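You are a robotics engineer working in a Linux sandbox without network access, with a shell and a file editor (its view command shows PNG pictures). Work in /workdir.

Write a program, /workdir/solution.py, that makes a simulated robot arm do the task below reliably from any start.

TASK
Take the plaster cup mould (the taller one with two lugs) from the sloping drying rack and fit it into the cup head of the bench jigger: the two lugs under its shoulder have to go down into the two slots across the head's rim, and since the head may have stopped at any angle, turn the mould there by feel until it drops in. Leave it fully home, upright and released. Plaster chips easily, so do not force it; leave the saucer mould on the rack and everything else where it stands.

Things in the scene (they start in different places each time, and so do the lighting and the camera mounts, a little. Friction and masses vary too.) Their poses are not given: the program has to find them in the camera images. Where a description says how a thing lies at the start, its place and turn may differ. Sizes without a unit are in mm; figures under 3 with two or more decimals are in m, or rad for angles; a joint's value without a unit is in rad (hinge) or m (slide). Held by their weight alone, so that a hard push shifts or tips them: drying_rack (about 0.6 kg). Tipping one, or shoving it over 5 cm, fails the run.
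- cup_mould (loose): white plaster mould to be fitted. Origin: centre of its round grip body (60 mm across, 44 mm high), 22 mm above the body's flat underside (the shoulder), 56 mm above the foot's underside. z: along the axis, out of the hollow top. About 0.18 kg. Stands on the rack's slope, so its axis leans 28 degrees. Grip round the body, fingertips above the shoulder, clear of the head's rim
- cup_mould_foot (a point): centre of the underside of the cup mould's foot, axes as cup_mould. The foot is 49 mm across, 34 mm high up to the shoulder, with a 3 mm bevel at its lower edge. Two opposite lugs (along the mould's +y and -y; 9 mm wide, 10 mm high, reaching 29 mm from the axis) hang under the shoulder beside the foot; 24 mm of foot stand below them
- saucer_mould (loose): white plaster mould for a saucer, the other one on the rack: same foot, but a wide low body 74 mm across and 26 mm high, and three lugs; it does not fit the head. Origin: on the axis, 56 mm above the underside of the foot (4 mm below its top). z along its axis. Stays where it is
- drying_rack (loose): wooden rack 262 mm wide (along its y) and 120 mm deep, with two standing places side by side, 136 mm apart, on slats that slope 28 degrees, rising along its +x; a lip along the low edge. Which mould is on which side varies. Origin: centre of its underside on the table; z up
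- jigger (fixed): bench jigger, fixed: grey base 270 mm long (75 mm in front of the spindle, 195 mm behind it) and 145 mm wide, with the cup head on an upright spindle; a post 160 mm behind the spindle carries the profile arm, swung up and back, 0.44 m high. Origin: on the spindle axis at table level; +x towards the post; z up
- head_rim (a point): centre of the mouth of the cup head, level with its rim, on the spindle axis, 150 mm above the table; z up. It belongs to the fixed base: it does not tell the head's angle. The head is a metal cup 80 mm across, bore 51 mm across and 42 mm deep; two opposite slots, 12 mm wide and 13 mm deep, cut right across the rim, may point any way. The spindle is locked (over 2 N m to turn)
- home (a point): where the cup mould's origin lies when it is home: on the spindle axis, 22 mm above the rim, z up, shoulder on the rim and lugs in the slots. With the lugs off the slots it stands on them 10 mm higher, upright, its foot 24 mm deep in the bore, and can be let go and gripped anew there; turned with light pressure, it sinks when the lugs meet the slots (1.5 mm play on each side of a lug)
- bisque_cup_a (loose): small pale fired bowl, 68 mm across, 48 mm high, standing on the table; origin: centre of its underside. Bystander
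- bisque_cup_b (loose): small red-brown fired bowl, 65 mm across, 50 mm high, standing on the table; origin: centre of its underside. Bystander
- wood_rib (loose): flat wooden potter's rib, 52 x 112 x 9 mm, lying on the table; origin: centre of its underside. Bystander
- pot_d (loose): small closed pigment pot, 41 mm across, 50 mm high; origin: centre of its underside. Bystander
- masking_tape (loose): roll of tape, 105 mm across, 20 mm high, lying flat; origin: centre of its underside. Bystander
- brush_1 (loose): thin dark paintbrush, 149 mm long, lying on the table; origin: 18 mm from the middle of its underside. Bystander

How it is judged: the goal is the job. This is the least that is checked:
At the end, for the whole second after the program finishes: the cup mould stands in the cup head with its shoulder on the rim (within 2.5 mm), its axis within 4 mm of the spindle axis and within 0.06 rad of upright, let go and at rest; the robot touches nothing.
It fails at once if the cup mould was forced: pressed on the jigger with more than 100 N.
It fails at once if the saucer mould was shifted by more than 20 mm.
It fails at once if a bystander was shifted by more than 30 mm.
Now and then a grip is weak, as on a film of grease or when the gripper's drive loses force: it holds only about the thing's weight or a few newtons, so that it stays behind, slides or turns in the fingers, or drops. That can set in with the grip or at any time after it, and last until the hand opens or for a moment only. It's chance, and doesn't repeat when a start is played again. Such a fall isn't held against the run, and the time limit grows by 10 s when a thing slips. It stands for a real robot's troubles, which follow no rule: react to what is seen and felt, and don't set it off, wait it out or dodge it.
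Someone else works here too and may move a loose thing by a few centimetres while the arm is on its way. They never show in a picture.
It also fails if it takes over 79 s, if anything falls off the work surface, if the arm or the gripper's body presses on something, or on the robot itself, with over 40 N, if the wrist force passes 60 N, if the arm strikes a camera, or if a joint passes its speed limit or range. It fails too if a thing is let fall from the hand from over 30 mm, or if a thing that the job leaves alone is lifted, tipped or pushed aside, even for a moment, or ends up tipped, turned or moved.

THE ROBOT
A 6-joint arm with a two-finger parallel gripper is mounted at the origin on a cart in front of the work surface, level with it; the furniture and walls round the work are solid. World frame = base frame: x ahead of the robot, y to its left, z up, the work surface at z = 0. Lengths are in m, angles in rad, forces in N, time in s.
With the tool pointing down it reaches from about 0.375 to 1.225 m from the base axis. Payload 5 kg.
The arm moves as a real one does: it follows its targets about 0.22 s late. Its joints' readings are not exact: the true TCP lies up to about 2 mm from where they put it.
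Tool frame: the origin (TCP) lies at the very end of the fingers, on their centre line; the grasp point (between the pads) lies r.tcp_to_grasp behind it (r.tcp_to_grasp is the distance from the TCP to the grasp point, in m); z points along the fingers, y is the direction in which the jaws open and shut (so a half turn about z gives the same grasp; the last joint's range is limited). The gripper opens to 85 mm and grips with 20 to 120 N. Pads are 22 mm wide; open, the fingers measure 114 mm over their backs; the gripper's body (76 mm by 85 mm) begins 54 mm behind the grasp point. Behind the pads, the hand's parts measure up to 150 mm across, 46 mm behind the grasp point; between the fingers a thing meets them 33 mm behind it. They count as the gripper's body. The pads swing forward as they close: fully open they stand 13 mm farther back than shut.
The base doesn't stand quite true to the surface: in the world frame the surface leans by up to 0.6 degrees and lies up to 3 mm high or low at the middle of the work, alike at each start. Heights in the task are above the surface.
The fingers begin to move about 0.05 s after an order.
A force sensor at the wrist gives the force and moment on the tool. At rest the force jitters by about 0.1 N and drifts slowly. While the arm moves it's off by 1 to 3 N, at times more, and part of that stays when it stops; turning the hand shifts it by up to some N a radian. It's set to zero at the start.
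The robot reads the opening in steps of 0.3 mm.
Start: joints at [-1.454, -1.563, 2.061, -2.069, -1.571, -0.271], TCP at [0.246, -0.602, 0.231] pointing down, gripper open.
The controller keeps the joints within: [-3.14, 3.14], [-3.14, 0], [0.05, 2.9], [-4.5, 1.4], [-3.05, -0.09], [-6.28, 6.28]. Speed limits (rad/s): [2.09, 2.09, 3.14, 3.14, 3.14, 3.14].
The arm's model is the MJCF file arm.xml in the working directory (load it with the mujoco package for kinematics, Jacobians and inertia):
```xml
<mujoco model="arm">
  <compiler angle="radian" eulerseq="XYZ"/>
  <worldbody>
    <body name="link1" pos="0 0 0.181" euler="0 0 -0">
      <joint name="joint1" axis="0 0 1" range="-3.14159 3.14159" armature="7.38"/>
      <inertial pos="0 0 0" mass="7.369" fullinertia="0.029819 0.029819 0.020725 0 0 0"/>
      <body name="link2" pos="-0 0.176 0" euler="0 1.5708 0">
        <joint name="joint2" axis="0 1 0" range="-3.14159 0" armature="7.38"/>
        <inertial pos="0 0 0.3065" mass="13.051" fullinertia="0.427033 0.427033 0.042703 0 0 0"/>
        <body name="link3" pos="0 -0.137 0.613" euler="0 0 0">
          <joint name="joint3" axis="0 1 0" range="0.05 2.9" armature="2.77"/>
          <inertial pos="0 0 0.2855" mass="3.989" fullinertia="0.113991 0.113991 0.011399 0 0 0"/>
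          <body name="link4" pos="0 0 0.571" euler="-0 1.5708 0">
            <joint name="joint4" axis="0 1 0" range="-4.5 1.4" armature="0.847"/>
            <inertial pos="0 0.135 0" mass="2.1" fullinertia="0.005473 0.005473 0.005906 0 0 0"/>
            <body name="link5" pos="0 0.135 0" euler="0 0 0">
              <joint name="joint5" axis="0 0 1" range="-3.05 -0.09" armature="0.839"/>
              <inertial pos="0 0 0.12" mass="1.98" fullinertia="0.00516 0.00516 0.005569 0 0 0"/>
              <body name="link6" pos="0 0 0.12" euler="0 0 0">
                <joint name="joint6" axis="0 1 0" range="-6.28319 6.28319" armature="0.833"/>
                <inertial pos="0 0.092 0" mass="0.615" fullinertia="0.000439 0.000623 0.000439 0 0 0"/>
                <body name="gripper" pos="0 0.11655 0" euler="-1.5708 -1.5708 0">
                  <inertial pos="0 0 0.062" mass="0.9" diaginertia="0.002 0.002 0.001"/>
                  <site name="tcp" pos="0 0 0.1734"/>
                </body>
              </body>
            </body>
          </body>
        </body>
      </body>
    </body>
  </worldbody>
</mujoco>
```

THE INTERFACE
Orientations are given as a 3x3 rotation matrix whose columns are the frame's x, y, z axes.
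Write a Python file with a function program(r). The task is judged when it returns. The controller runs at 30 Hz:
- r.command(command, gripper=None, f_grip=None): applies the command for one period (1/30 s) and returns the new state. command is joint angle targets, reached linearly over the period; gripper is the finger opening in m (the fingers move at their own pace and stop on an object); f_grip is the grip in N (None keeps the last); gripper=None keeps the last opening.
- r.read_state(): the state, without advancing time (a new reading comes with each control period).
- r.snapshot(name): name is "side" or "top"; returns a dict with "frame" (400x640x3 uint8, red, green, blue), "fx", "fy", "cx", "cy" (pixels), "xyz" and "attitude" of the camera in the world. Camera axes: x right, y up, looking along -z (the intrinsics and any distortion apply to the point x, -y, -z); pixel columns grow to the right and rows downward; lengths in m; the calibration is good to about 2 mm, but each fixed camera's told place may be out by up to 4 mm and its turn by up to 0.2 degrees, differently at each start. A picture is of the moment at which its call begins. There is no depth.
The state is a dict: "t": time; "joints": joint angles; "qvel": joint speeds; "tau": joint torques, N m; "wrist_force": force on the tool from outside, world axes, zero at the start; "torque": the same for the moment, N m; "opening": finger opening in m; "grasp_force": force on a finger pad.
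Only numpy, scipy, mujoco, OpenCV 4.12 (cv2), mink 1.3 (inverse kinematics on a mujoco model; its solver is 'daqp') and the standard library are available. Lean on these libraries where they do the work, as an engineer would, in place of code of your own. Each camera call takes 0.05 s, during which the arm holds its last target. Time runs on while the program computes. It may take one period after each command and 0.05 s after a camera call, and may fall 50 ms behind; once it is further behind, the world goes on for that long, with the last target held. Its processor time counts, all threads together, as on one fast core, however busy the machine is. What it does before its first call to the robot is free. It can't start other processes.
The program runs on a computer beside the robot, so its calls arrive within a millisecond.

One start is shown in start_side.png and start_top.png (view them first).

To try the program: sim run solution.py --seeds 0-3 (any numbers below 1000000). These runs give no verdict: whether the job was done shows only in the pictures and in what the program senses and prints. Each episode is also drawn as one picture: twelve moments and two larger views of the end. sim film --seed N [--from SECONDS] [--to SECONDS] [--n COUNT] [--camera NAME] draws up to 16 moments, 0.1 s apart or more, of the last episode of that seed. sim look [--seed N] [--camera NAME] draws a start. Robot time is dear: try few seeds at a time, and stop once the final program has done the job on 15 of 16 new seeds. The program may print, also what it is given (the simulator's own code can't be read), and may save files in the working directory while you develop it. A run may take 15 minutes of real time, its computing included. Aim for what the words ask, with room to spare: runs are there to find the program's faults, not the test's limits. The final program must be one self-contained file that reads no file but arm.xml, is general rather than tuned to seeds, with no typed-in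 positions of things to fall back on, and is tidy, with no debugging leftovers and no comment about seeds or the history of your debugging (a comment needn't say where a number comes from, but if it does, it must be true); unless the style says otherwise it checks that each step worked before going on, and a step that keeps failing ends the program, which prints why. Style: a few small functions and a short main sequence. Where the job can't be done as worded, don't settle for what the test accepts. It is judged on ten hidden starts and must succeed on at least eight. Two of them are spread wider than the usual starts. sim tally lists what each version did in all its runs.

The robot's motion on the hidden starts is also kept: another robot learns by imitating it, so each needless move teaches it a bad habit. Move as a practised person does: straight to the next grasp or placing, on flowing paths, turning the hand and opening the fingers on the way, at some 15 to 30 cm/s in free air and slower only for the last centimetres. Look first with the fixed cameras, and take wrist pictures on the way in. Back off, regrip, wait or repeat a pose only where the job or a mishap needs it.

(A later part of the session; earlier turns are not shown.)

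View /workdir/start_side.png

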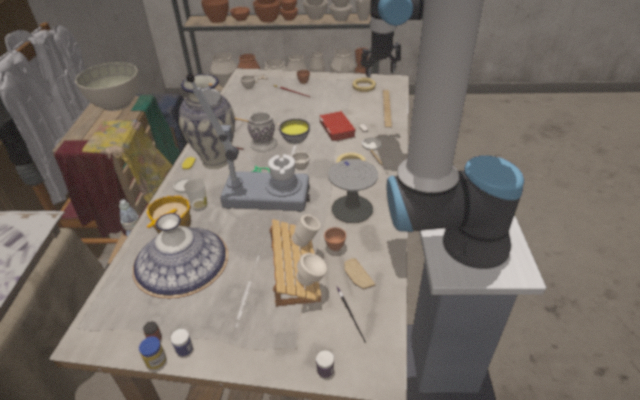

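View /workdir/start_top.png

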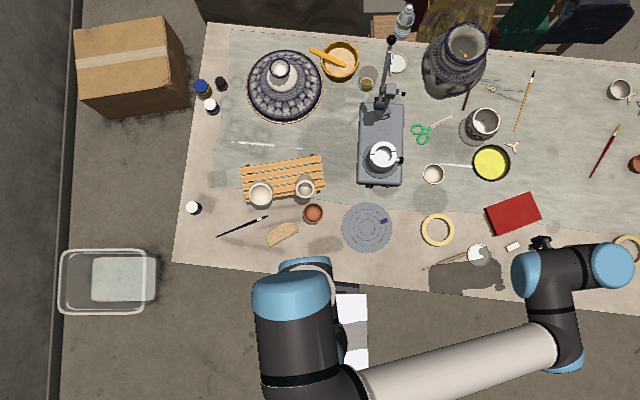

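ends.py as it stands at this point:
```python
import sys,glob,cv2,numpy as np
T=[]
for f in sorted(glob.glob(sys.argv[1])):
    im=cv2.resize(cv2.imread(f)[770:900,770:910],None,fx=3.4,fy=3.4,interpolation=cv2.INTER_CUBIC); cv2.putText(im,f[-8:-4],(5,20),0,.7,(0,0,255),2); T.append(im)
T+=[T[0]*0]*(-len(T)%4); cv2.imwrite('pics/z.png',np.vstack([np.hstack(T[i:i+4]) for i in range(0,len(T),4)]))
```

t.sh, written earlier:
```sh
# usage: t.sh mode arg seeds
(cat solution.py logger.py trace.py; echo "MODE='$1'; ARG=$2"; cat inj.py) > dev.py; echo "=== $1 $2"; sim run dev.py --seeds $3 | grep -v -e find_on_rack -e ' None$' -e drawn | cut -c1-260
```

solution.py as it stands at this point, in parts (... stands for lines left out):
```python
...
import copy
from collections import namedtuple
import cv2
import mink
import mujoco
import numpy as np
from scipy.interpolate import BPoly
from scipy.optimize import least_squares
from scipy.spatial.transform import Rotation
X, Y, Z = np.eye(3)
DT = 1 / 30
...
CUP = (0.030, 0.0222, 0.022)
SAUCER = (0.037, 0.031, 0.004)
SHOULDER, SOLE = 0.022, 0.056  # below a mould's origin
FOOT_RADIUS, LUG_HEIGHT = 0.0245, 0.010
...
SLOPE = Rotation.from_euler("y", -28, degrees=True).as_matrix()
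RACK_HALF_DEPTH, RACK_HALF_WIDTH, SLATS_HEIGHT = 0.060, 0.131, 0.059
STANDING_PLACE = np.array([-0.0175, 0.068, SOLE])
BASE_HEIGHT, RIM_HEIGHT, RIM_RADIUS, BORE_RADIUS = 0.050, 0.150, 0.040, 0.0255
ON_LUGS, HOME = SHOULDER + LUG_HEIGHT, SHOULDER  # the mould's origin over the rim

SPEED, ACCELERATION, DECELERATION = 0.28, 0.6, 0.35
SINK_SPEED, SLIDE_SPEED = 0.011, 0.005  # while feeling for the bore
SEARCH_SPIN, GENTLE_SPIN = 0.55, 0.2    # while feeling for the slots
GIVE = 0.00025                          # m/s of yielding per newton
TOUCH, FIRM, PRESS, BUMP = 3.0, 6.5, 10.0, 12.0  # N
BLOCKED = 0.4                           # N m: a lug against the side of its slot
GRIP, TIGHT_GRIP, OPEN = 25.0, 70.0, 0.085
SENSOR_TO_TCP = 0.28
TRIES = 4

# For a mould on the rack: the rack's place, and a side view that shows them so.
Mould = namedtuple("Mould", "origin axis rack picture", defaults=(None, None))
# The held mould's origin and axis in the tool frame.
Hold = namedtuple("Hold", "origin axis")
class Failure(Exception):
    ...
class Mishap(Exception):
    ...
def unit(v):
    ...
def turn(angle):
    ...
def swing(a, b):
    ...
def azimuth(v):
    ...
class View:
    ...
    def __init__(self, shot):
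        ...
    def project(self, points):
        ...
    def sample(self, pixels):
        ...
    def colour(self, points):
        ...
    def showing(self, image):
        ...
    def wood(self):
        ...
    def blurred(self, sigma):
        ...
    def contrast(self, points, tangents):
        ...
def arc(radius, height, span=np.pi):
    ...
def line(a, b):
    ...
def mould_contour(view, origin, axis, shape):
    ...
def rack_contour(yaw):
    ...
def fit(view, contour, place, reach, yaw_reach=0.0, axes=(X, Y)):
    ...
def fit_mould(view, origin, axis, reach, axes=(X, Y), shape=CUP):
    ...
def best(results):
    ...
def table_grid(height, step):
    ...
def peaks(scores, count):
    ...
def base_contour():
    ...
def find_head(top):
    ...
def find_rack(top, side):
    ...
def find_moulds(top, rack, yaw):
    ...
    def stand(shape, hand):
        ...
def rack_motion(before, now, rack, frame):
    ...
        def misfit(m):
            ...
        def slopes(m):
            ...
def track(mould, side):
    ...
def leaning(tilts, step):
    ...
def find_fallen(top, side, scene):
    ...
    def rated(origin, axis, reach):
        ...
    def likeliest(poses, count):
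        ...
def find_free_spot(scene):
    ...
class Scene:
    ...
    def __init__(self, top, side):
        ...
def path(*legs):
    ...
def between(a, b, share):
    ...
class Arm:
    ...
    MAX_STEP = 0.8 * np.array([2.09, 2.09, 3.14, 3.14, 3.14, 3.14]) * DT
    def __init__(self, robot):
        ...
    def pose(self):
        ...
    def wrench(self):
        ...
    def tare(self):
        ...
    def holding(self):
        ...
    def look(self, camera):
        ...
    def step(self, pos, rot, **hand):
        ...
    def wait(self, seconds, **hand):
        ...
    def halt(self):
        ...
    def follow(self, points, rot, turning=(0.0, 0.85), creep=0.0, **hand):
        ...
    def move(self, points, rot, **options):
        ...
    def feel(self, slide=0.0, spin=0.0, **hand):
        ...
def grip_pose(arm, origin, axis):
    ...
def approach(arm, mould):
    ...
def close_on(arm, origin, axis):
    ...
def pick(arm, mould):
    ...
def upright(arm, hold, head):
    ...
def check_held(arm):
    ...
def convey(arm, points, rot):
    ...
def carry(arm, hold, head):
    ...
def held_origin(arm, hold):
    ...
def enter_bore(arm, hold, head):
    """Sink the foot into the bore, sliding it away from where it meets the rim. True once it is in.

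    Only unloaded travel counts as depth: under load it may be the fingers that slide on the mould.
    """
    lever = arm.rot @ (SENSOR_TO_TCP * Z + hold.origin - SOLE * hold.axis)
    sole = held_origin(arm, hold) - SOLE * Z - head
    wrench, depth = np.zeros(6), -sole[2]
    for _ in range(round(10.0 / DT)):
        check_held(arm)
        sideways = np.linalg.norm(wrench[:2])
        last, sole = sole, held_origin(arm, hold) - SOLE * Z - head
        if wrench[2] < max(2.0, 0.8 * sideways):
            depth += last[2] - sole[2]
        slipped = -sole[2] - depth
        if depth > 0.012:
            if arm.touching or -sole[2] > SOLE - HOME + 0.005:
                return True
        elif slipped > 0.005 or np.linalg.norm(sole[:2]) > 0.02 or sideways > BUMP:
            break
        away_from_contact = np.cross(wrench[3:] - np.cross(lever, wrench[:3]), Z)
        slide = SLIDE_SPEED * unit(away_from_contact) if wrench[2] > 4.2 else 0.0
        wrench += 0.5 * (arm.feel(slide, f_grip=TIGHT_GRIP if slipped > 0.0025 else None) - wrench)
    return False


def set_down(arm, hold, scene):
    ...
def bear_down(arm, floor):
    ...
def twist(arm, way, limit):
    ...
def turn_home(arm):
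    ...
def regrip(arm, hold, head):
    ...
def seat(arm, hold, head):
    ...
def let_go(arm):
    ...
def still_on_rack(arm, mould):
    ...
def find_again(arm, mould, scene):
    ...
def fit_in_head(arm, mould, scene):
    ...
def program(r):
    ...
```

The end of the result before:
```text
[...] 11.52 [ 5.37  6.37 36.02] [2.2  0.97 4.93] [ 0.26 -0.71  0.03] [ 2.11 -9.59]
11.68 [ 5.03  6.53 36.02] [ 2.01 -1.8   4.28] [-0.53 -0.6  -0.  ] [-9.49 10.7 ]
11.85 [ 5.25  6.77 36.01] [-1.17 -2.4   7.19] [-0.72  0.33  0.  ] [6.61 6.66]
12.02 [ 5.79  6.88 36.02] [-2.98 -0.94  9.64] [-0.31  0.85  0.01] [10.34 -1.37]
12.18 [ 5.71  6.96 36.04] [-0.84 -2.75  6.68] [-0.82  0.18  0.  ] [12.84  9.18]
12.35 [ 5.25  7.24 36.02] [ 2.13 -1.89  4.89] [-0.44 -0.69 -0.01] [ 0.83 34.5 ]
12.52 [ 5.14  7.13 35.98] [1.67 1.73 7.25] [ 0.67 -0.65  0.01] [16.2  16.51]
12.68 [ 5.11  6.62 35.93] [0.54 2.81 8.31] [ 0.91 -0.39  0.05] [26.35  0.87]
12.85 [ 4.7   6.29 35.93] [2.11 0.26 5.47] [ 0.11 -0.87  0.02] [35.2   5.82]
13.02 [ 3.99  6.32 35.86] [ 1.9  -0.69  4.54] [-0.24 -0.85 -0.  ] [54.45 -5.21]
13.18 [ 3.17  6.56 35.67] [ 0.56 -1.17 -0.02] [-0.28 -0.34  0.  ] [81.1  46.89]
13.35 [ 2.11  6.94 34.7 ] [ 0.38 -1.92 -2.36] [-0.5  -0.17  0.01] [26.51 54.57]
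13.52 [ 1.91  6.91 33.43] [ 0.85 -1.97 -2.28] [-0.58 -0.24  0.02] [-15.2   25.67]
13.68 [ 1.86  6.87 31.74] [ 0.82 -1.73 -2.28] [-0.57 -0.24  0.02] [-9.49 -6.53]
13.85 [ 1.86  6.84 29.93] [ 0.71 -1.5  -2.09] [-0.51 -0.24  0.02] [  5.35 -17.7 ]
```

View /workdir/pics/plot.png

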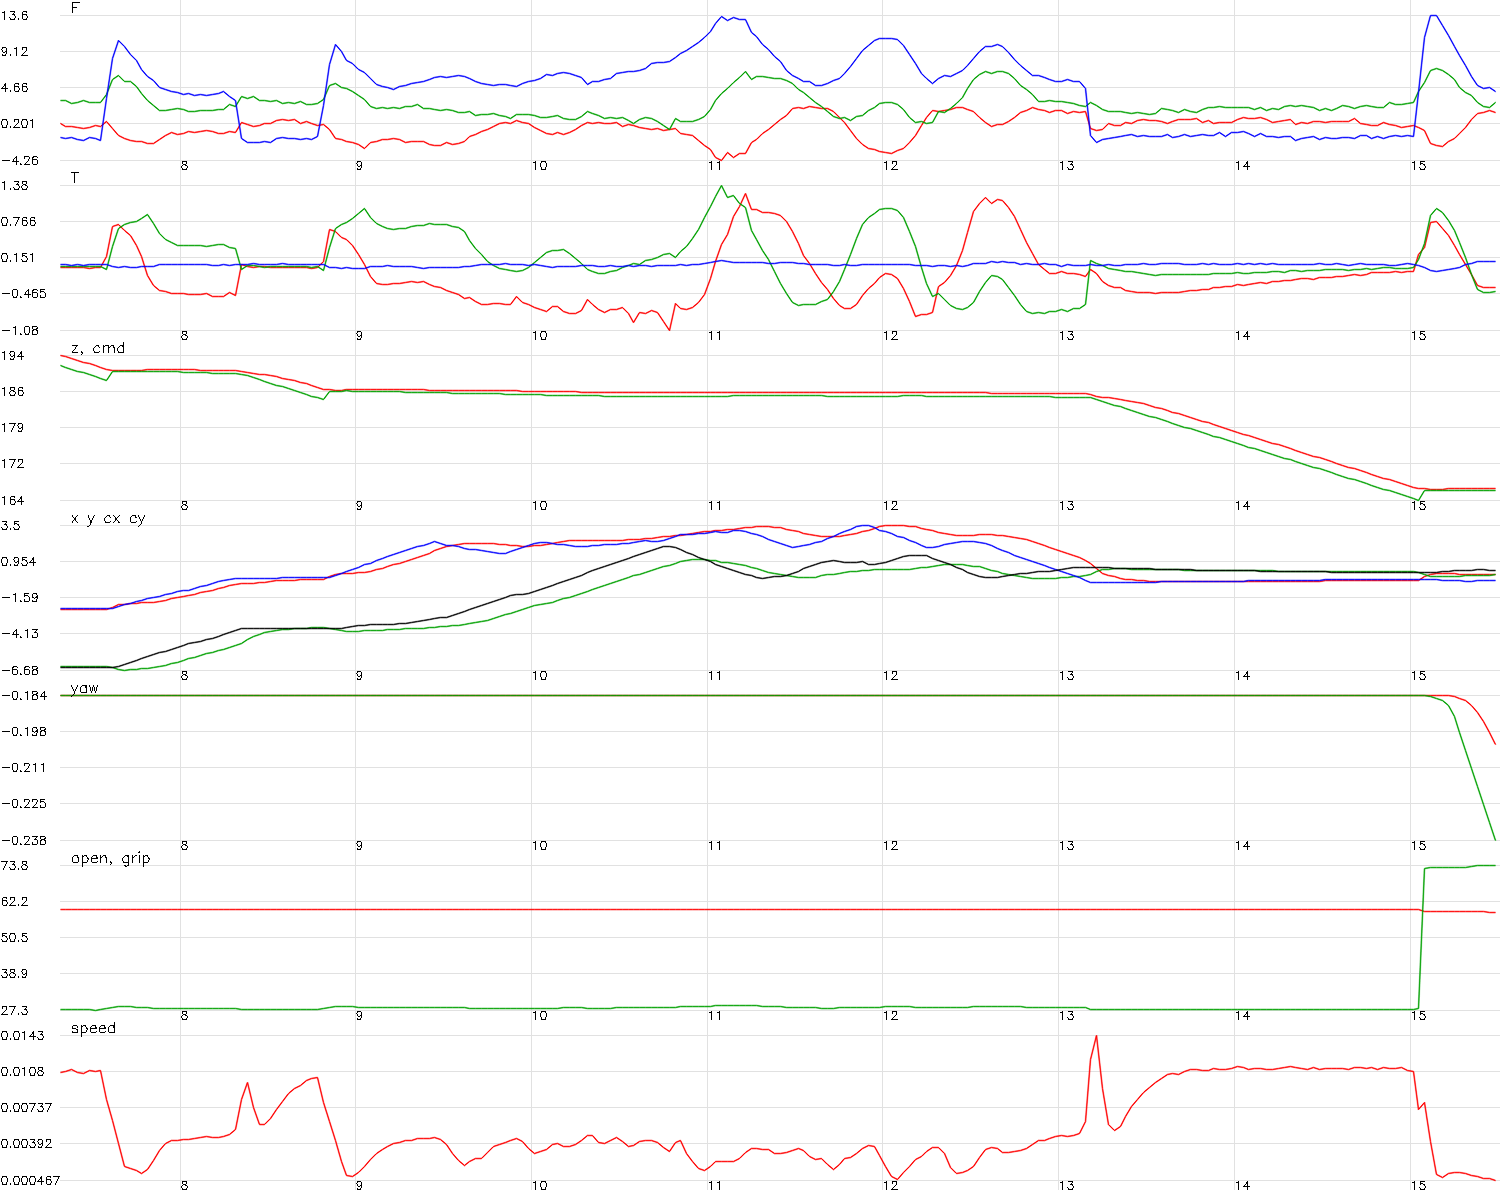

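```bash
cd /workdir; cat > rim.py <<'E'
import mujoco,numpy as np,solution as S,sys
from solution import *
from multiprocessing import Pool
def model(mu,tilt,ph):
    N=24; b=''.join(f'<geom type="box" size=".007 .0045 .02" pos="{.0325*np.cos(a)} {.0325*np.sin(a)} .13" euler="0 0 {a}"/>' for a in ph+np.arange(N)*2*np.pi/N)
    return mujoco.MjModel.from_xml_string(f'''<mujoco><compiler angle="radian"/><option timestep=".001" gravity="0 0 0" cone="elliptic" integrator="implicitfast"><flag multiccd="enable"/></option>
<default><geom friction="{mu}" solref=".004 1" solimp=".95 .99 .001"/></default><worldbody>{b}
<body><joint type="slide" axis="1 0 0" stiffness="9000" damping="300"/><joint type="slide" axis="0 1 0" stiffness="7000" damping="300"/><joint type="slide" axis="0 0 1" stiffness="28000" damping="600"/><inertial pos="0 0 0" mass="3" diaginertia=".01 .01 .01"/>
<body name="m" euler="{tilt[0]} {tilt[1]} 0"><joint axis="1 0 0" stiffness="60" damping=".3" armature=".001"/><joint axis="0 1 0" stiffness="25" damping=".3" armature=".001"/>
<geom type="cylinder" size=".0245 .015" pos="0 0 -.037" mass=".1"/><geom type="cylinder" size=".0215 .004" pos="0 0 -.052" mass=".05"/></body></body></worldbody></mujoco>''')
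class Fake(Arm):
    def __init__(s,seed):
        g=s.g=np.random.default_rng(seed); s.m=model(g.uniform(.3,.6),g.normal(0,.008,2),g.uniform(0,1)); s.d=mujoco.MjData(s.m)
        a=g.uniform(0,7); s.off=g.uniform(.001,.009)*np.array([np.cos(a),np.sin(a),0]); s.rot=np.diag([1.,-1,-1]); s.pos=np.array([0,0,.209]); s.f1=s.pos+[0,0,.001]; s.f2=s.pos+[0,0,.0022]
        s.d.qpos[:3]=s.f2+s.off; s.touching=False; s.state=dict(opening=.06); s.w=np.zeros(6); s.n=np.zeros(6); s.b=g.normal(0,1,6)*np.repeat([.15,.015],3); s.t=0; s.tl=0
        s.sig=np.repeat([.17,.012],3)*g.uniform(.8,1.8)
    def pose(s): return s.d.qpos[:3]-s.off-S.Z*.0157,s.rot
    def wrench(s): return s.w
    def step(s,pos,rot,**k):
        s.pos=pos
        for _ in range(33):
            s.f1=s.f1+(pos+S.Z*.0157-s.f1)/100; s.f2=s.f2+(s.f1-s.f2)/100; s.m.qpos_spring[:3]=s.f2+s.off; mujoco.mj_step(s.m,s.d)
        mujoco.mj_rnePostConstraint(s.m,s.d); T,F=np.split(s.d.cfrc_ext[2].copy(),2); T+=np.cross(s.d.subtree_com[1]-(s.d.qpos[:3]+S.Z*s.L),F)
        s.n=.85*s.n+.53*s.g.normal(0,1,6)*s.sig; s.w=np.r_[F,T]+s.n+s.b+s.g.normal(0,.5,6)*s.sig; s.t+=DT
        if s.d.qpos[2]<.194: raise StopIteration
def one(a):
    name,seed=a; arm=Fake(seed); arm.L=.264+arm.g.normal(0,.008); arm.pos=arm.pos-Z*.0157
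    try: V[name](arm,Hold(np.array([0,0,-.0157]),-Z),.15*Z); return 12
    except StopIteration: return arm.t-1.6
def make(tau=0,wall=False,thr=4.2,sp=.005,dl=0,cut=False):
    def f(arm,hold,head):
        lever=arm.rot@((SENSOR_TO_TCP+dl)*Z+hold.origin-SOLE*hold.axis); w=np.zeros(6); h=np.zeros(3)
        G=np.moveaxis(np.mgrid[-.02:.0201:.0005,-.02:.0201:.0005],0,-1).reshape(-1,2); lp=-(G**2).sum(1)/(2*.005**2)
        for _ in range(330):
            away=np.cross(w[3:]-np.cross(lever,w[:3]),Z); side=np.linalg.norm(w[:2]); slide=0.
            if w[2]>thr:
                a=away/w[2]
                if wall and side>.8*w[2]: a=.025*unit(w[:3]*[1,1,0])
                h+=min(1,DT/(tau+1e-9))*(a-h); slide=sp*unit(h)
                if cut:
                    o=held_origin(arm,hold)[:2]-G; d=np.linalg.norm(o,axis=1)+1e-6
                    lp+=-cut*(np.maximum(0,(o@a[:2])/d+.004)/.012).clip(0,2)**2-.3*(d<.001)
                    p=np.exp(lp-lp.max()); slide=sp*unit(np.r_[p@G/p.sum()-held_origin(arm,hold)[:2],0]+.05*h)
            w+=.5*(arm.feel(slide)-w)
    return f
V=dict(now=enter_bore,plain=make(),wall=make(wall=True),t2=make(.2,True),t4=make(.4,True),t8=make(.8,True),t4fast=make(.4,True,sp=.007),t2slow=make(.2,True,sp=.004),t4long=make(.4,True,dl=.015),t4short=make(.4,True,dl=-.015),cut=make(.3,True,cut=.2))
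if __name__=='__main__':
  with Pool(4) as P:
    for n in (sys.argv[1:] or V):
        t=np.array(P.map(one,[(n,s) for s in range(160)])); print(n,'mean %.2f med %.2f p90 %.2f >5s %d fail %d'%(t.mean(),np.median(t),np.percentile(t,90),(t>5).sum(),(t>9).sum()),flush=True)
E
time OMP_NUM_THREADS=1 python rim.py
```

```text
now mean 3.45 med 2.62 p90 6.64 >5s 27 fail 13
plain mean 3.47 med 2.68 p90 6.71 >5s 29 fail 13
wall mean 3.47 med 2.68 p90 7.31 >5s 28 fail 12
t2 mean 3.44 med 2.62 p90 7.02 >5s 25 fail 13
t4 mean 3.45 med 2.62 p90 6.74 >5s 24 fail 14
t8 mean 3.53 med 2.68 p90 7.45 >5s 32 fail 12
t4fast mean 2.89 med 2.17 p90 5.44 >5s 18 fail 9
t2slow mean 3.90 med 3.20 p90 8.14 >5s 36 fail 15
t4long mean 3.73 med 2.72 p90 9.07 >5s 30 fail 17
t4short mean 3.44 med 2.68 p90 6.59 >5s 26 fail 13
cut mean 2.99 med 2.55 p90 5.27 >5s 18 fail 8

real	0m54.957s
user	3m17.936s
sys	0m0.170s
```

```bash
cd /workdir; cat > rim2.py <<'E'
from rim import *
np.set_printoptions(suppress=True,precision=1,linewidth=200)
n=0
for s in range(160):
    if one(('t4fast',s))>8:
        a=Fake(s); a.L=.264+a.g.normal(0,.008); a.pos=a.pos-Z*.0157; st=a.step; o=[]
        def step(*x,**k):
            st(*x,**k); foot=a.d.geom_xpos[-1]; o.append(np.r_[foot*1e3-[0,0,154],a.w[:3]])
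        a.step=step
        try: V['t4fast'](a,Hold(np.array([0,0,-.0157]),-Z),.15*Z)
        except StopIteration: pass
        print(s,'L',round(a.L,3)*1,a.b*[1,1,1,10,10,10]); print(np.array(o)[15::18].T); n+=1
        if n>4: break
E
python rim2.py
```

```text
13 L 0.27 [ 0.3  0.  -0.1  0.1  0.1 -0.1]
[[  7.    7.9   8.4   9.    9.2   9.1   9.1   8.9   8.5   7.4   6.5   5.    4.    3.    2.3   1.7   1.6   1.6]
 [  3.1   1.3  -1.6  -5.   -8.2 -11.6 -14.9 -18.3 -21.5 -24.6 -27.5 -30.2 -33.1 -36.4 -39.5 -42.6 -46.1 -49.3]
 [  0.5   0.4   0.4   0.4   0.3   0.3   0.3   0.3   0.2   0.2   0.2   0.2   0.3   0.3   0.3   0.3   0.4   0.4]
 [ -0.9  -2.5  -1.6  -1.2  -0.8  -0.7  -0.7  -1.    0.9   2.7   1.2   5.    0.1   1.1   0.5   0.6  -0.   -0.6]
 [ -1.5   4.7   5.6   4.2   5.2   6.2   6.1   5.6   7.4   7.    6.    4.7  -0.1   5.6   6.1   6.8  -0.    6.2]
 [ 16.7   9.8  10.8   8.4  10.1  11.2  10.8  10.6  13.3   8.2  10.1  12.    0.2  10.4  10.2  12.3  -0.3  10.9]]
55 L 0.261 [ 0.2 -0.2  0.1  0.3  0.1  0.2]
[[ -6.5  -4.8  -2.2   0.3   0.1   1.4   1.1   2.2   2.5   2.1   3.1   2.2   4.    3.1   4.1   3.7   4.5   4.6]
 [ -3.4  -4.7  -6.6  -7.5  -7.6  -8.   -8.   -9.   -8.9  -9.2 -11.3 -12.9 -15.  -17.3 -19.8 -23.  -26.1 -29.6]
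 [  0.2  -0.1  -0.2  -0.1  -0.1  -0.   -0.1   0.1  -0.1  -0.   -0.   -0.    0.1   0.1   0.1   0.1   0.2   0.2]
 [  3.   -1.8  -6.   -6.1   3.4  -5.7   7.6  -8.8   5.5  -5.4   0.3  -2.5  -2.3  -1.2   0.1  -2.5  -0.4  -1.8]
 [ -1.2   2.6   4.1   1.9   3.5  -0.7   4.7   1.1   0.6   3.9   2.5   6.8   4.2   5.8   5.9   4.8   7.2   4.8]
 [ 18.4   7.5  12.3  10.6   9.3   9.4  12.9  14.3   9.5  10.8   5.2  13.2   8.8  11.2   9.3   9.9  13.    9.2]]
61 L 0.26 [-0.3  0.1  0.1 -0.1 -0.1  0.4]
[[-8.7 -8.2 -9.  -7.3 -6.8 -7.1 -7.5 -7.7 -8.  -7.8 -6.6 -7.4 -6.1 -4.9 -2.7 -3.5 -3.  -3.3]
 [ 1.1  2.1  3.4  4.7  4.8  6.   7.3  8.4 10.9  9.1  8.6 10.4 12.7 13.5 14.5 13.7 16.4 18.9]
 [ 0.   0.   0.  -0.1  0.1 -0.   0.1  0.  -0.   0.1 -0.   0.   0.   0.   0.   0.1  0.   0. ]
 [ 2.6 -1.4  1.1 -3.9  6.1 -0.2  3.2  4.3 -4.2  1.1 -2.1 -0.3  2.6 -1.  -0.2  2.7  2.2 -4.5]
 [ 1.1 -0.3 -4.4  3.2  1.8 -3.7  2.3 -3.9 -2.9  3.5 -4.3  0.3 -4.  -0.3 -0.3 -1.8 -4.5 -2.2]
 [20.3  6.  10.6 11.4 16.7  9.5 11.  14.2 12.  10.2 11.6  0.2 11.9  9.2  7.5  8.4 13.1 12.1]]
62 L 0.256 [-0.  -0.3 -0.2 -0.  -0.2 -0.1]
[[  1.4   1.5   0.6   1.6   0.9   2.    2.8   1.8   2.7   2.5   2.9   3.5   2.6   3.4   3.6   4.1   4.2   4.6]
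 [ -9.   -9.4  -9.7 -10.5 -12.6 -14.4 -16.8 -18.  -19.9 -22.7 -25.9 -28.2 -31.3 -34.2 -37.6 -41.  -44.4 -47.6]
 [ -0.1   0.   -0.1  -0.   -0.    0.    0.    0.1   0.    0.1   0.1   0.1   0.1   0.1   0.1   0.1   0.1   0.1]
 [  0.2  -0.2  -2.3   4.2  -4.7   4.5  -5.    6.7  -6.2  -0.5  -4.8   5.   -1.    1.3  -1.6   0.6  -0.8   0.4]
 [  0.5  -0.1   0.5   4.4   1.7   5.    1.3   2.9   2.1  -0.3   3.    5.3   3.3   5.4   4.9   5.8   5.1   6.8]
 [ 17.7  -0.3   5.7  12.6  10.   13.6   9.1  14.6  13.8  -0.2  11.4  15.5   7.6   8.6  11.1   7.   11.1   9. ]]
82 L 0.252 [-0.3 -0.1  0.1  0.  -0.  -0.2]
[[ -8.6  -9.1  -9.   -9.4  -8.4  -9.4 -10.4 -10.7 -10.3 -11.9 -12.7 -13.7 -13.3 -13.6 -13.7 -13.5 -15.3 -16.3]
 [  2.8   4.5   5.4   5.6   5.6   3.9   5.9   6.9   7.4   6.4   9.   10.2  10.3  11.4  11.3  11.1  12.   14.9]
 [ -0.1  -0.    0.   -0.   -0.1   0.1  -0.   -0.   -0.    0.1   0.    0.1   0.1   0.1   0.1   0.1   0.    0.1]
 [  1.9   1.    5.4  -2.9  -1.1   5.6   0.    1.2   1.4   4.3  -2.4   5.5  -5.8   6.9  -7.3   5.4   0.3   4.7]
 [  1.6  -3.2   0.4  -8.    6.5   0.8  -0.1  -1.7   0.9  -0.4  -8.    3.6  -4.7   1.8  -0.8   5.   -6.2  -2.1]
 [ 17.8   5.7  11.2   7.3  11.6   9.1   0.7   9.8   9.4   7.2  13.5  10.9  12.5  12.8  10.4  13.1  10.8   8.4]]
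```

```bash
cd /workdir; python - <<'E'
s=open('rim.py').read()
s=s.replace("cut=False):","cut=False,pull=0,press=10):").replace("        lever=arm","        S.PRESS=press\n        lever=arm")
s=s.replace("slide=sp*unit(h)\n","slide=sp*unit(h-pull*held_origin(arm,hold)*[1,1,0])\n")
s=s.replace("if __name__","""V.update(f0=make(0,sp=.008),f2=make(.2,sp=.008),f4=make(.4,sp=.008),f9=make(.3,sp=.010),pull=make(.3,sp=.008,pull=.7),pull2=make(.3,sp=.008,pull=1.3),light=make(.3,sp=.008,press=7,thr=3.5),heavy=make(.3,sp=.008,press=14),short=make(.3,sp=.008,dl=-.015),cutf=make(.3,cut=.2,sp=.008),cutf2=make(.3,cut=.05,sp=.008),cutf3=make(.3,cut=.6,sp=.008))
if __name__""")
open('rim.py','w').write(s)
E
OMP_NUM_THREADS=1 python rim.py f0 f2 f4 f9 pull pull2 light heavy short cutf cutf2 cutf3
```

```text
f0 mean 2.98 med 1.97 p90 7.08 >5s 22 fail 14
f2 mean 2.97 med 1.93 p90 7.11 >5s 20 fail 13
f4 mean 3.40 med 2.02 p90 12.00 >5s 27 fail 19
f9 mean 3.14 med 1.93 p90 8.25 >5s 25 fail 15
pull mean 2.84 med 1.90 p90 5.16 >5s 19 fail 11
pull2 mean 2.93 med 2.05 p90 5.54 >5s 20 fail 12
light mean 3.59 med 2.00 p90 12.00 >5s 30 fail 24
heavy mean 2.58 med 1.82 p90 4.61 >5s 15 fail 8
short mean 4.55 med 2.18 p90 12.00 >5s 45 fail 42
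cutf mean 2.82 med 2.03 p90 5.25 >5s 19 fail 11
cutf2 mean 2.99 med 2.17 p90 5.78 >5s 22 fail 11
cutf3 mean 2.93 med 1.97 p90 6.01 >5s 18 fail 14
```

```bash
cd /workdir; python - <<'E'
s=open('solution.py').read()
def rep(a,b):
    global s
    assert a in s,a; s=s.replace(a,b)
rep("SENSOR_TO_TCP = 0.28","SENSOR_TO_TCP = 0.29")
rep("0.011, 0.005  # while feeling for the bore","0.011, 0.007  # while feeling for the bore")
rep("slipped = -sole[2] - depth\n","slipped = -sole[2] - depth if depth <= 0.012 else 0.0\n")
rep("elif slipped > 0.005 or","elif slipped > 0.007 or")
rep("slipped > 0.0025 else","slipped > 0.0035 else")
open('solution.py','w').write(s)
E
(sh t.sh none 0 1004,103,105,2;  sh t.sh off "(6,7,0)" 108) | grep -v -e track -e logs -e printed
```

```text
=== none 0
seed 1004: ran (19.42 s, 0.19 s of it while the program computed)
  peaks (forces smoothed over 0.04 s; joint_speed as a share of its limit): {'wrist_N': 17.02, 'joint_speed': 0.42}
    12.46 enter_bore True [ 566.6 -227.9  166.5] [-2.1   2.6  11.01 -0.09]
    15.26 twist (1.1453333333333324, np.False_) [ 565.9 -228.4  165.8] [ 0.93  0.22  0.04 -0.09]
    16.82 twist (0.08533333333333334, np.True_) [ 565.8 -229.   156.7] [ 0.16 -4.45  5.76  0.68]
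    16.93 turn_home True [ 565.8 -229.   156.7] [-0.01 -3.13  7.22  0.86]
    The mould is home.
seed 103: ran (18.72 s, 0.19 s of it while the program computed)
  peaks (forces smoothed over 0.04 s; joint_speed as a share of its limit): {'wrist_N': 13.69, 'joint_speed': 0.43}
    11.53 enter_bore True [ 583.  -248.   168.1] [-2.28  1.92 11.89 -0.02]
    14.06 twist (0.9986666666666658, np.False_) [ 582.7 -247.9  167.5] [ 1.19 -0.15 -0.67 -0.05]
    15.56 twist (0.07200000000000001, np.False_) [ 583.3 -248.2  158.3] [ 4.73 -2.82  2.72  0.16]
    16.09 twist (0.05866666666666667, np.True_) [ 583.6 -248.3  158.2] [ 1.96 -1.37  5.89  0.59]
    16.23 turn_home True [ 583.7 -248.3  158.2] [-0.14  0.28  8.46  0.01]
    The mould is home.
seed 105: ran (19.07 s, 0.2 s of it while the program computed)
  peaks (forces smoothed over 0.04 s; joint_speed as a share of its limit): {'wrist_N': 14.82, 'joint_speed': 0.39}
    12.90 enter_bore True [ 537.  -191.8  168.3] [-3.02  2.96 14.71 -0.02]
    14.83 twist (0.6686666666666662, np.False_) [ 536.7 -191.6  168. ] [0.62 0.01 0.79 0.  ]
    16.47 twist (0.11200000000000002, np.True_) [ 536.5 -191.1  159. ] [-0.85  9.98 13.75 -0.42]
    16.57 turn_home True [ 536.5 -190.9  159.1] [ 1.66  8.36 10.81 -0.64]
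    The mould is home.
seed 2: ran (20.37 s, 0.21 s of it while the program computed)
  peaks (forces smoothed over 0.04 s; joint_speed as a share of its limit): {'wrist_N': 24.01, 'joint_speed': 0.39}
    11.94 enter_bore True [562.8 -95.4 165.2] [-0.66  1.05 11.79 -0.  ]
    16.04 twist (1.8603333333333316, np.False_) [558.6 -98.9 164.9] [-3.28 -3.08  0.72 -0.07]
    17.61 twist (0.07866666666666668, np.True_) [558.1 -99.7 155.5] [-0.13 -6.06  5.07  0.85]
    17.88 turn_home True [558.2 -99.7 155.3] [ 0.85 -0.23  7.59 -0.2 ]
    The mould is home.
4 run
=== off (6,7,0)
seed 108: ran (22.94 s, 0.17 s of it while the program computed)
  peaks (forces smoothed over 0.04 s; joint_speed as a share of its limit): {'wrist_N': 31.21, 'joint_speed': 0.53}
    12.78 enter_bore True [ 546.7 -194.4  166.6] [-1.27  2.15 10.92 -0.05]
    18.44 twist (2.722000000000006, np.False_) [ 546.5 -194.4  166. ] [ 0.21 -1.6  -0.25 -0.06]
    19.94 twist (0.07200000000000001, np.True_) [ 545.9 -194.8  156.7] [-6.12 -4.59  8.7   0.43]
    20.44 turn_home True [ 545.8 -195.   156.5] [-0.19 -0.37  9.07 -0.16]
    The mould is home.
1 run
```

```bash
cd /workdir; md5sum solution.py; sim run solution.py --seeds 2000-2007 | grep -v -e drawn -e printed:; sim run solution.py --seeds 2008-2015 | grep -v -e drawn -e printed:; python ends.py 'pics/film_*_20??.png'
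```

View /workdir/pics/z.png

```text
93346620528b8e34501839add146fc61  solution.py
seed 2000: ran (18.11 s, 0.21 s of it while the program computed)
  peaks (forces smoothed over 0.04 s; joint_speed as a share of its limit): {'wrist_N': 16.81, 'joint_speed': 0.39}
    The mould is home.
seed 2001: ran (21.12 s, 0.22 s of it while the program computed)
  peaks (forces smoothed over 0.04 s; joint_speed as a share of its limit): {'wrist_N': 15.45, 'joint_speed': 0.51}
    The mould is home.
seed 2002: ran (17.42 s, 0.22 s of it while the program computed)
  peaks (forces smoothed over 0.04 s; joint_speed as a share of its limit): {'wrist_N': 14.86, 'joint_speed': 0.36}
    The mould is home.
seed 2003: ran (14.77 s, 0.21 s of it while the program computed)
  peaks (forces smoothed over 0.04 s; joint_speed as a share of its limit): {'wrist_N': 22.06, 'joint_speed': 0.35}
    The mould is home.
seed 2004: ran (17.22 s, 0.18 s of it while the program computed)
  peaks (forces smoothed over 0.04 s; joint_speed as a share of its limit): {'wrist_N': 16.35, 'joint_speed': 0.36}
    The mould is home.
seed 2005: ran (21.41 s, 0.21 s of it while the program computed)
  peaks (forces smoothed over 0.04 s; joint_speed as a share of its limit): {'wrist_N': 13.56, 'joint_speed': 0.47}
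    The mould is home.
seed 2006: ran (20.41 s, 0.21 s of it while the program computed)
  peaks (forces smoothed over 0.04 s; joint_speed as a share of its limit): {'wrist_N': 13.56, 'joint_speed': 0.31}
    The mould is home.
seed 2007: ran (14.74 s, 0.21 s of it while the program computed)
  peaks (forces smoothed over 0.04 s; joint_speed as a share of its limit): {'wrist_N': 18.48, 'joint_speed': 0.34}
    The mould is home.
8 run
seed 2008: ran (21.94 s, 0.21 s of it while the program computed)
  peaks (forces smoothed over 0.04 s; joint_speed as a share of its limit): {'wrist_N': 24.46, 'joint_speed': 0.42}
    The mould is home.
seed 2009: ran (20.32 s, 0.23 s of it while the program computed)
  peaks (forces smoothed over 0.04 s; joint_speed as a share of its limit): {'wrist_N': 13.69, 'joint_speed': 0.43}
    The mould is home.
seed 2010: ran (19.45 s, 0.22 s of it while the program computed)
  peaks (forces smoothed over 0.04 s; joint_speed as a share of its limit): {'wrist_N': 12.64, 'joint_speed': 0.36}
    The mould is home.
seed 2011: ran (17.57 s, 0.2 s of it while the program computed)
  peaks (forces smoothed over 0.04 s; joint_speed as a share of its limit): {'wrist_N': 13.66, 'joint_speed': 0.45}
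    The mould is home.
seed 2012: ran (18.05 s, 0.18 s of it while the program computed)
  peaks (forces smoothed over 0.04 s; joint_speed as a share of its limit): {'wrist_N': 21.67, 'joint_speed': 0.36}
    The mould is home.
seed 2013: ran (19.17 s, 0.21 s of it while the program computed)
  peaks (forces smoothed over 0.04 s; joint_speed as a share of its limit): {'wrist_N': 14.58, 'joint_speed': 0.34}
    The mould is home.
seed 2014: ran (20.62 s, 0.22 s of it while the program computed)
  peaks (forces smoothed over 0.04 s; joint_speed as a share of its limit): {'wrist_N': 13.66, 'joint_speed': 0.38}
    The mould is home.
seed 2015: ran (24.07 s, 0.2 s of it while the program computed)
  peaks (forces smoothed over 0.04 s; joint_speed as a share of its limit): {'wrist_N': 18.27, 'joint_speed': 0.55}
    The mould is home.
8 run
```

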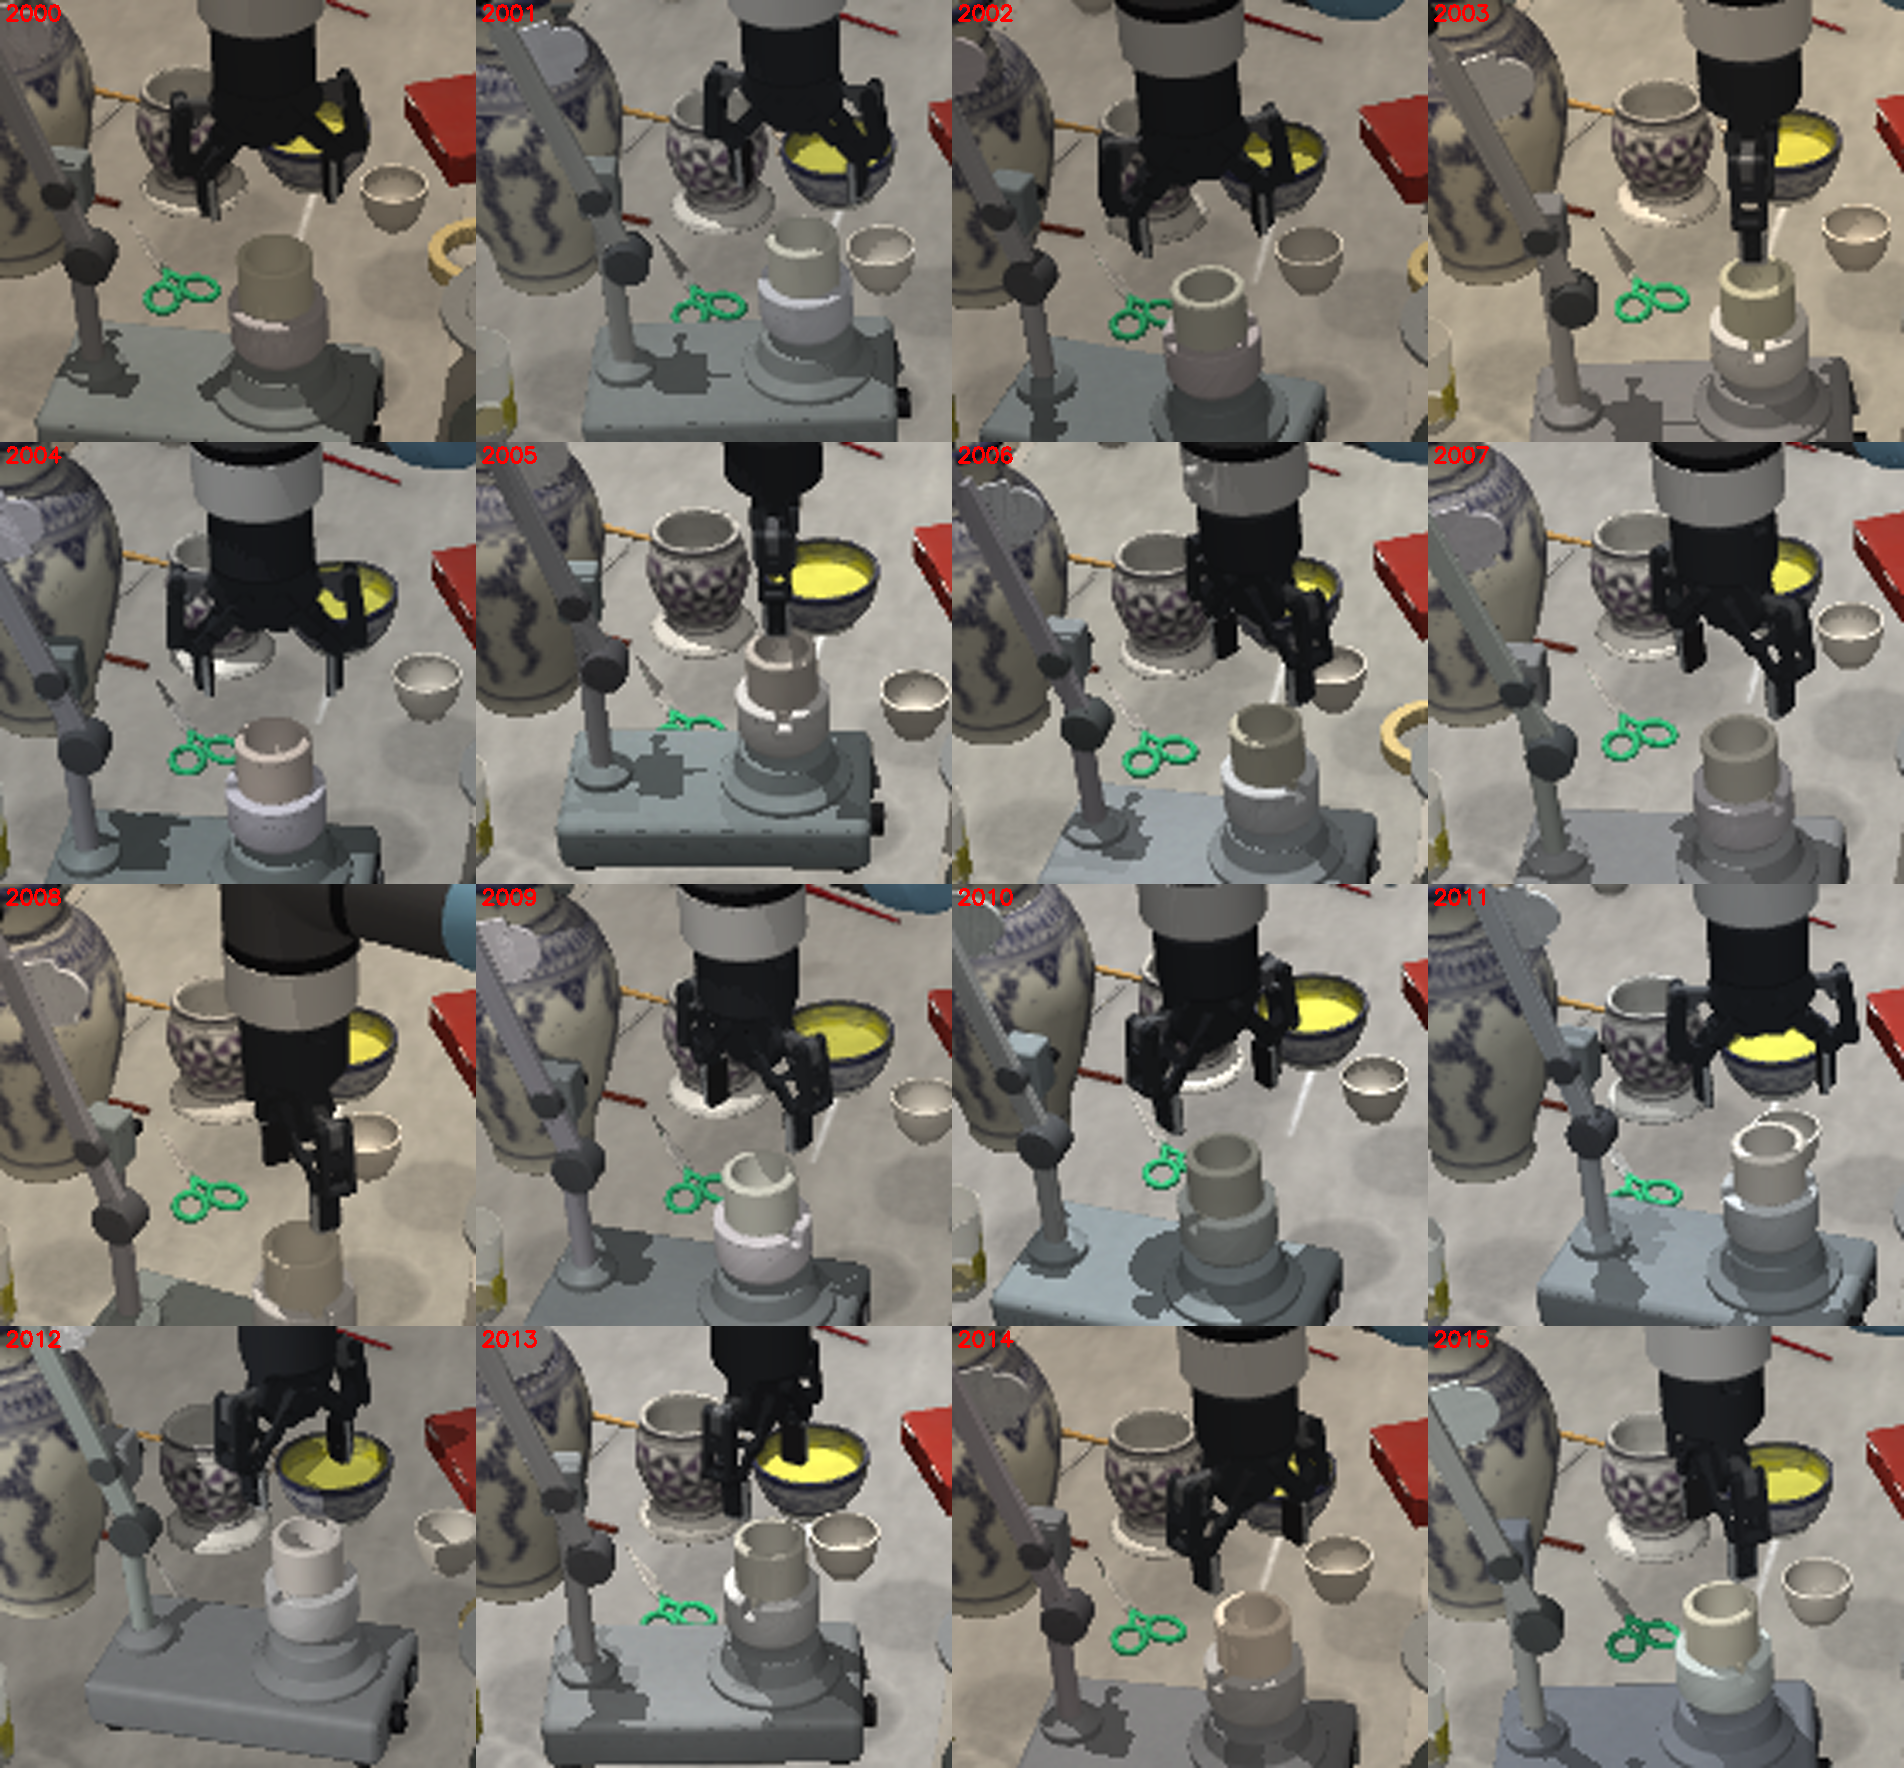

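```bash
cd /workdir; mkdir -p scratch; for f in *.py *.sh all.pkl data logs; do [ $f = solution.py ] || mv $f scratch/; done; rm -rf __pycache__; ls; md5sum solution.py; grep -n -i -e seed -e debug -e 'open(' solution.py; sim tally | tail -25
```

```text
arm.xml
pics
scratch
solution.py
start_side.png
start_top.png
93346620528b8e34501839add146fc61  solution.py
versions 1-22: 61 runs
version 23, dev.py: 1 runs, on seeds 7; peak wrist force 12 N, highest fall 5 mm, largest shift of a thing to be left alone 0 mm
version 24, grab.py: 40 runs, on seeds 200-239; peak wrist force 0 N, highest fall 0 mm, largest shift of a thing to be left alone 0 mm
version 25, dev.py: 1 runs, on seeds 103; peak wrist force 16 N, highest fall 0 mm, largest shift of a thing to be left alone 0 mm
version 26, dev.py: 2 runs, on seeds 103,106; peak wrist force 20 N, highest fall 0 mm, largest shift of a thing to be left alone 0 mm
version 27, dev.py: 1 runs, on seeds 15; peak wrist force 15 N, highest fall 0 mm, largest shift of a thing to be left alone 4 mm
version 28, dev.py: 1 runs, on seeds 108; peak wrist force 29 N, highest fall 0 mm, largest shift of a thing to be left alone 0 mm
version 29, dev.py: 1 runs, on seeds 7; peak wrist force 22 N, highest fall 2 mm, largest shift of a thing to be left alone 0 mm
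version 30, solution.py: 8 runs, on seeds 1000-1007; peak wrist force 30 N, highest fall 0 mm, largest shift of a thing to be left alone 0 mm
version 31, dev.py: 1 runs, on seeds 1004; peak wrist force 14 N, highest fall 0 mm, largest shift of a thing to be left alone 0 mm
version 32, dev.py: 4 runs, on seeds 2,103,105,1004; peak wrist force 24 N, highest fall 0 mm, largest shift of a thing to be left alone 0 mm
version 33, dev.py: 1 runs, on seeds 108; peak wrist force 31 N, highest fall 0 mm, largest shift of a thing to be left alone 0 mm
version 34, solution.py as it stands: 16 runs, on seeds 2000-2015; peak wrist force 24 N, highest fall 0 mm, largest shift of a thing to be left alone 0 mm
```

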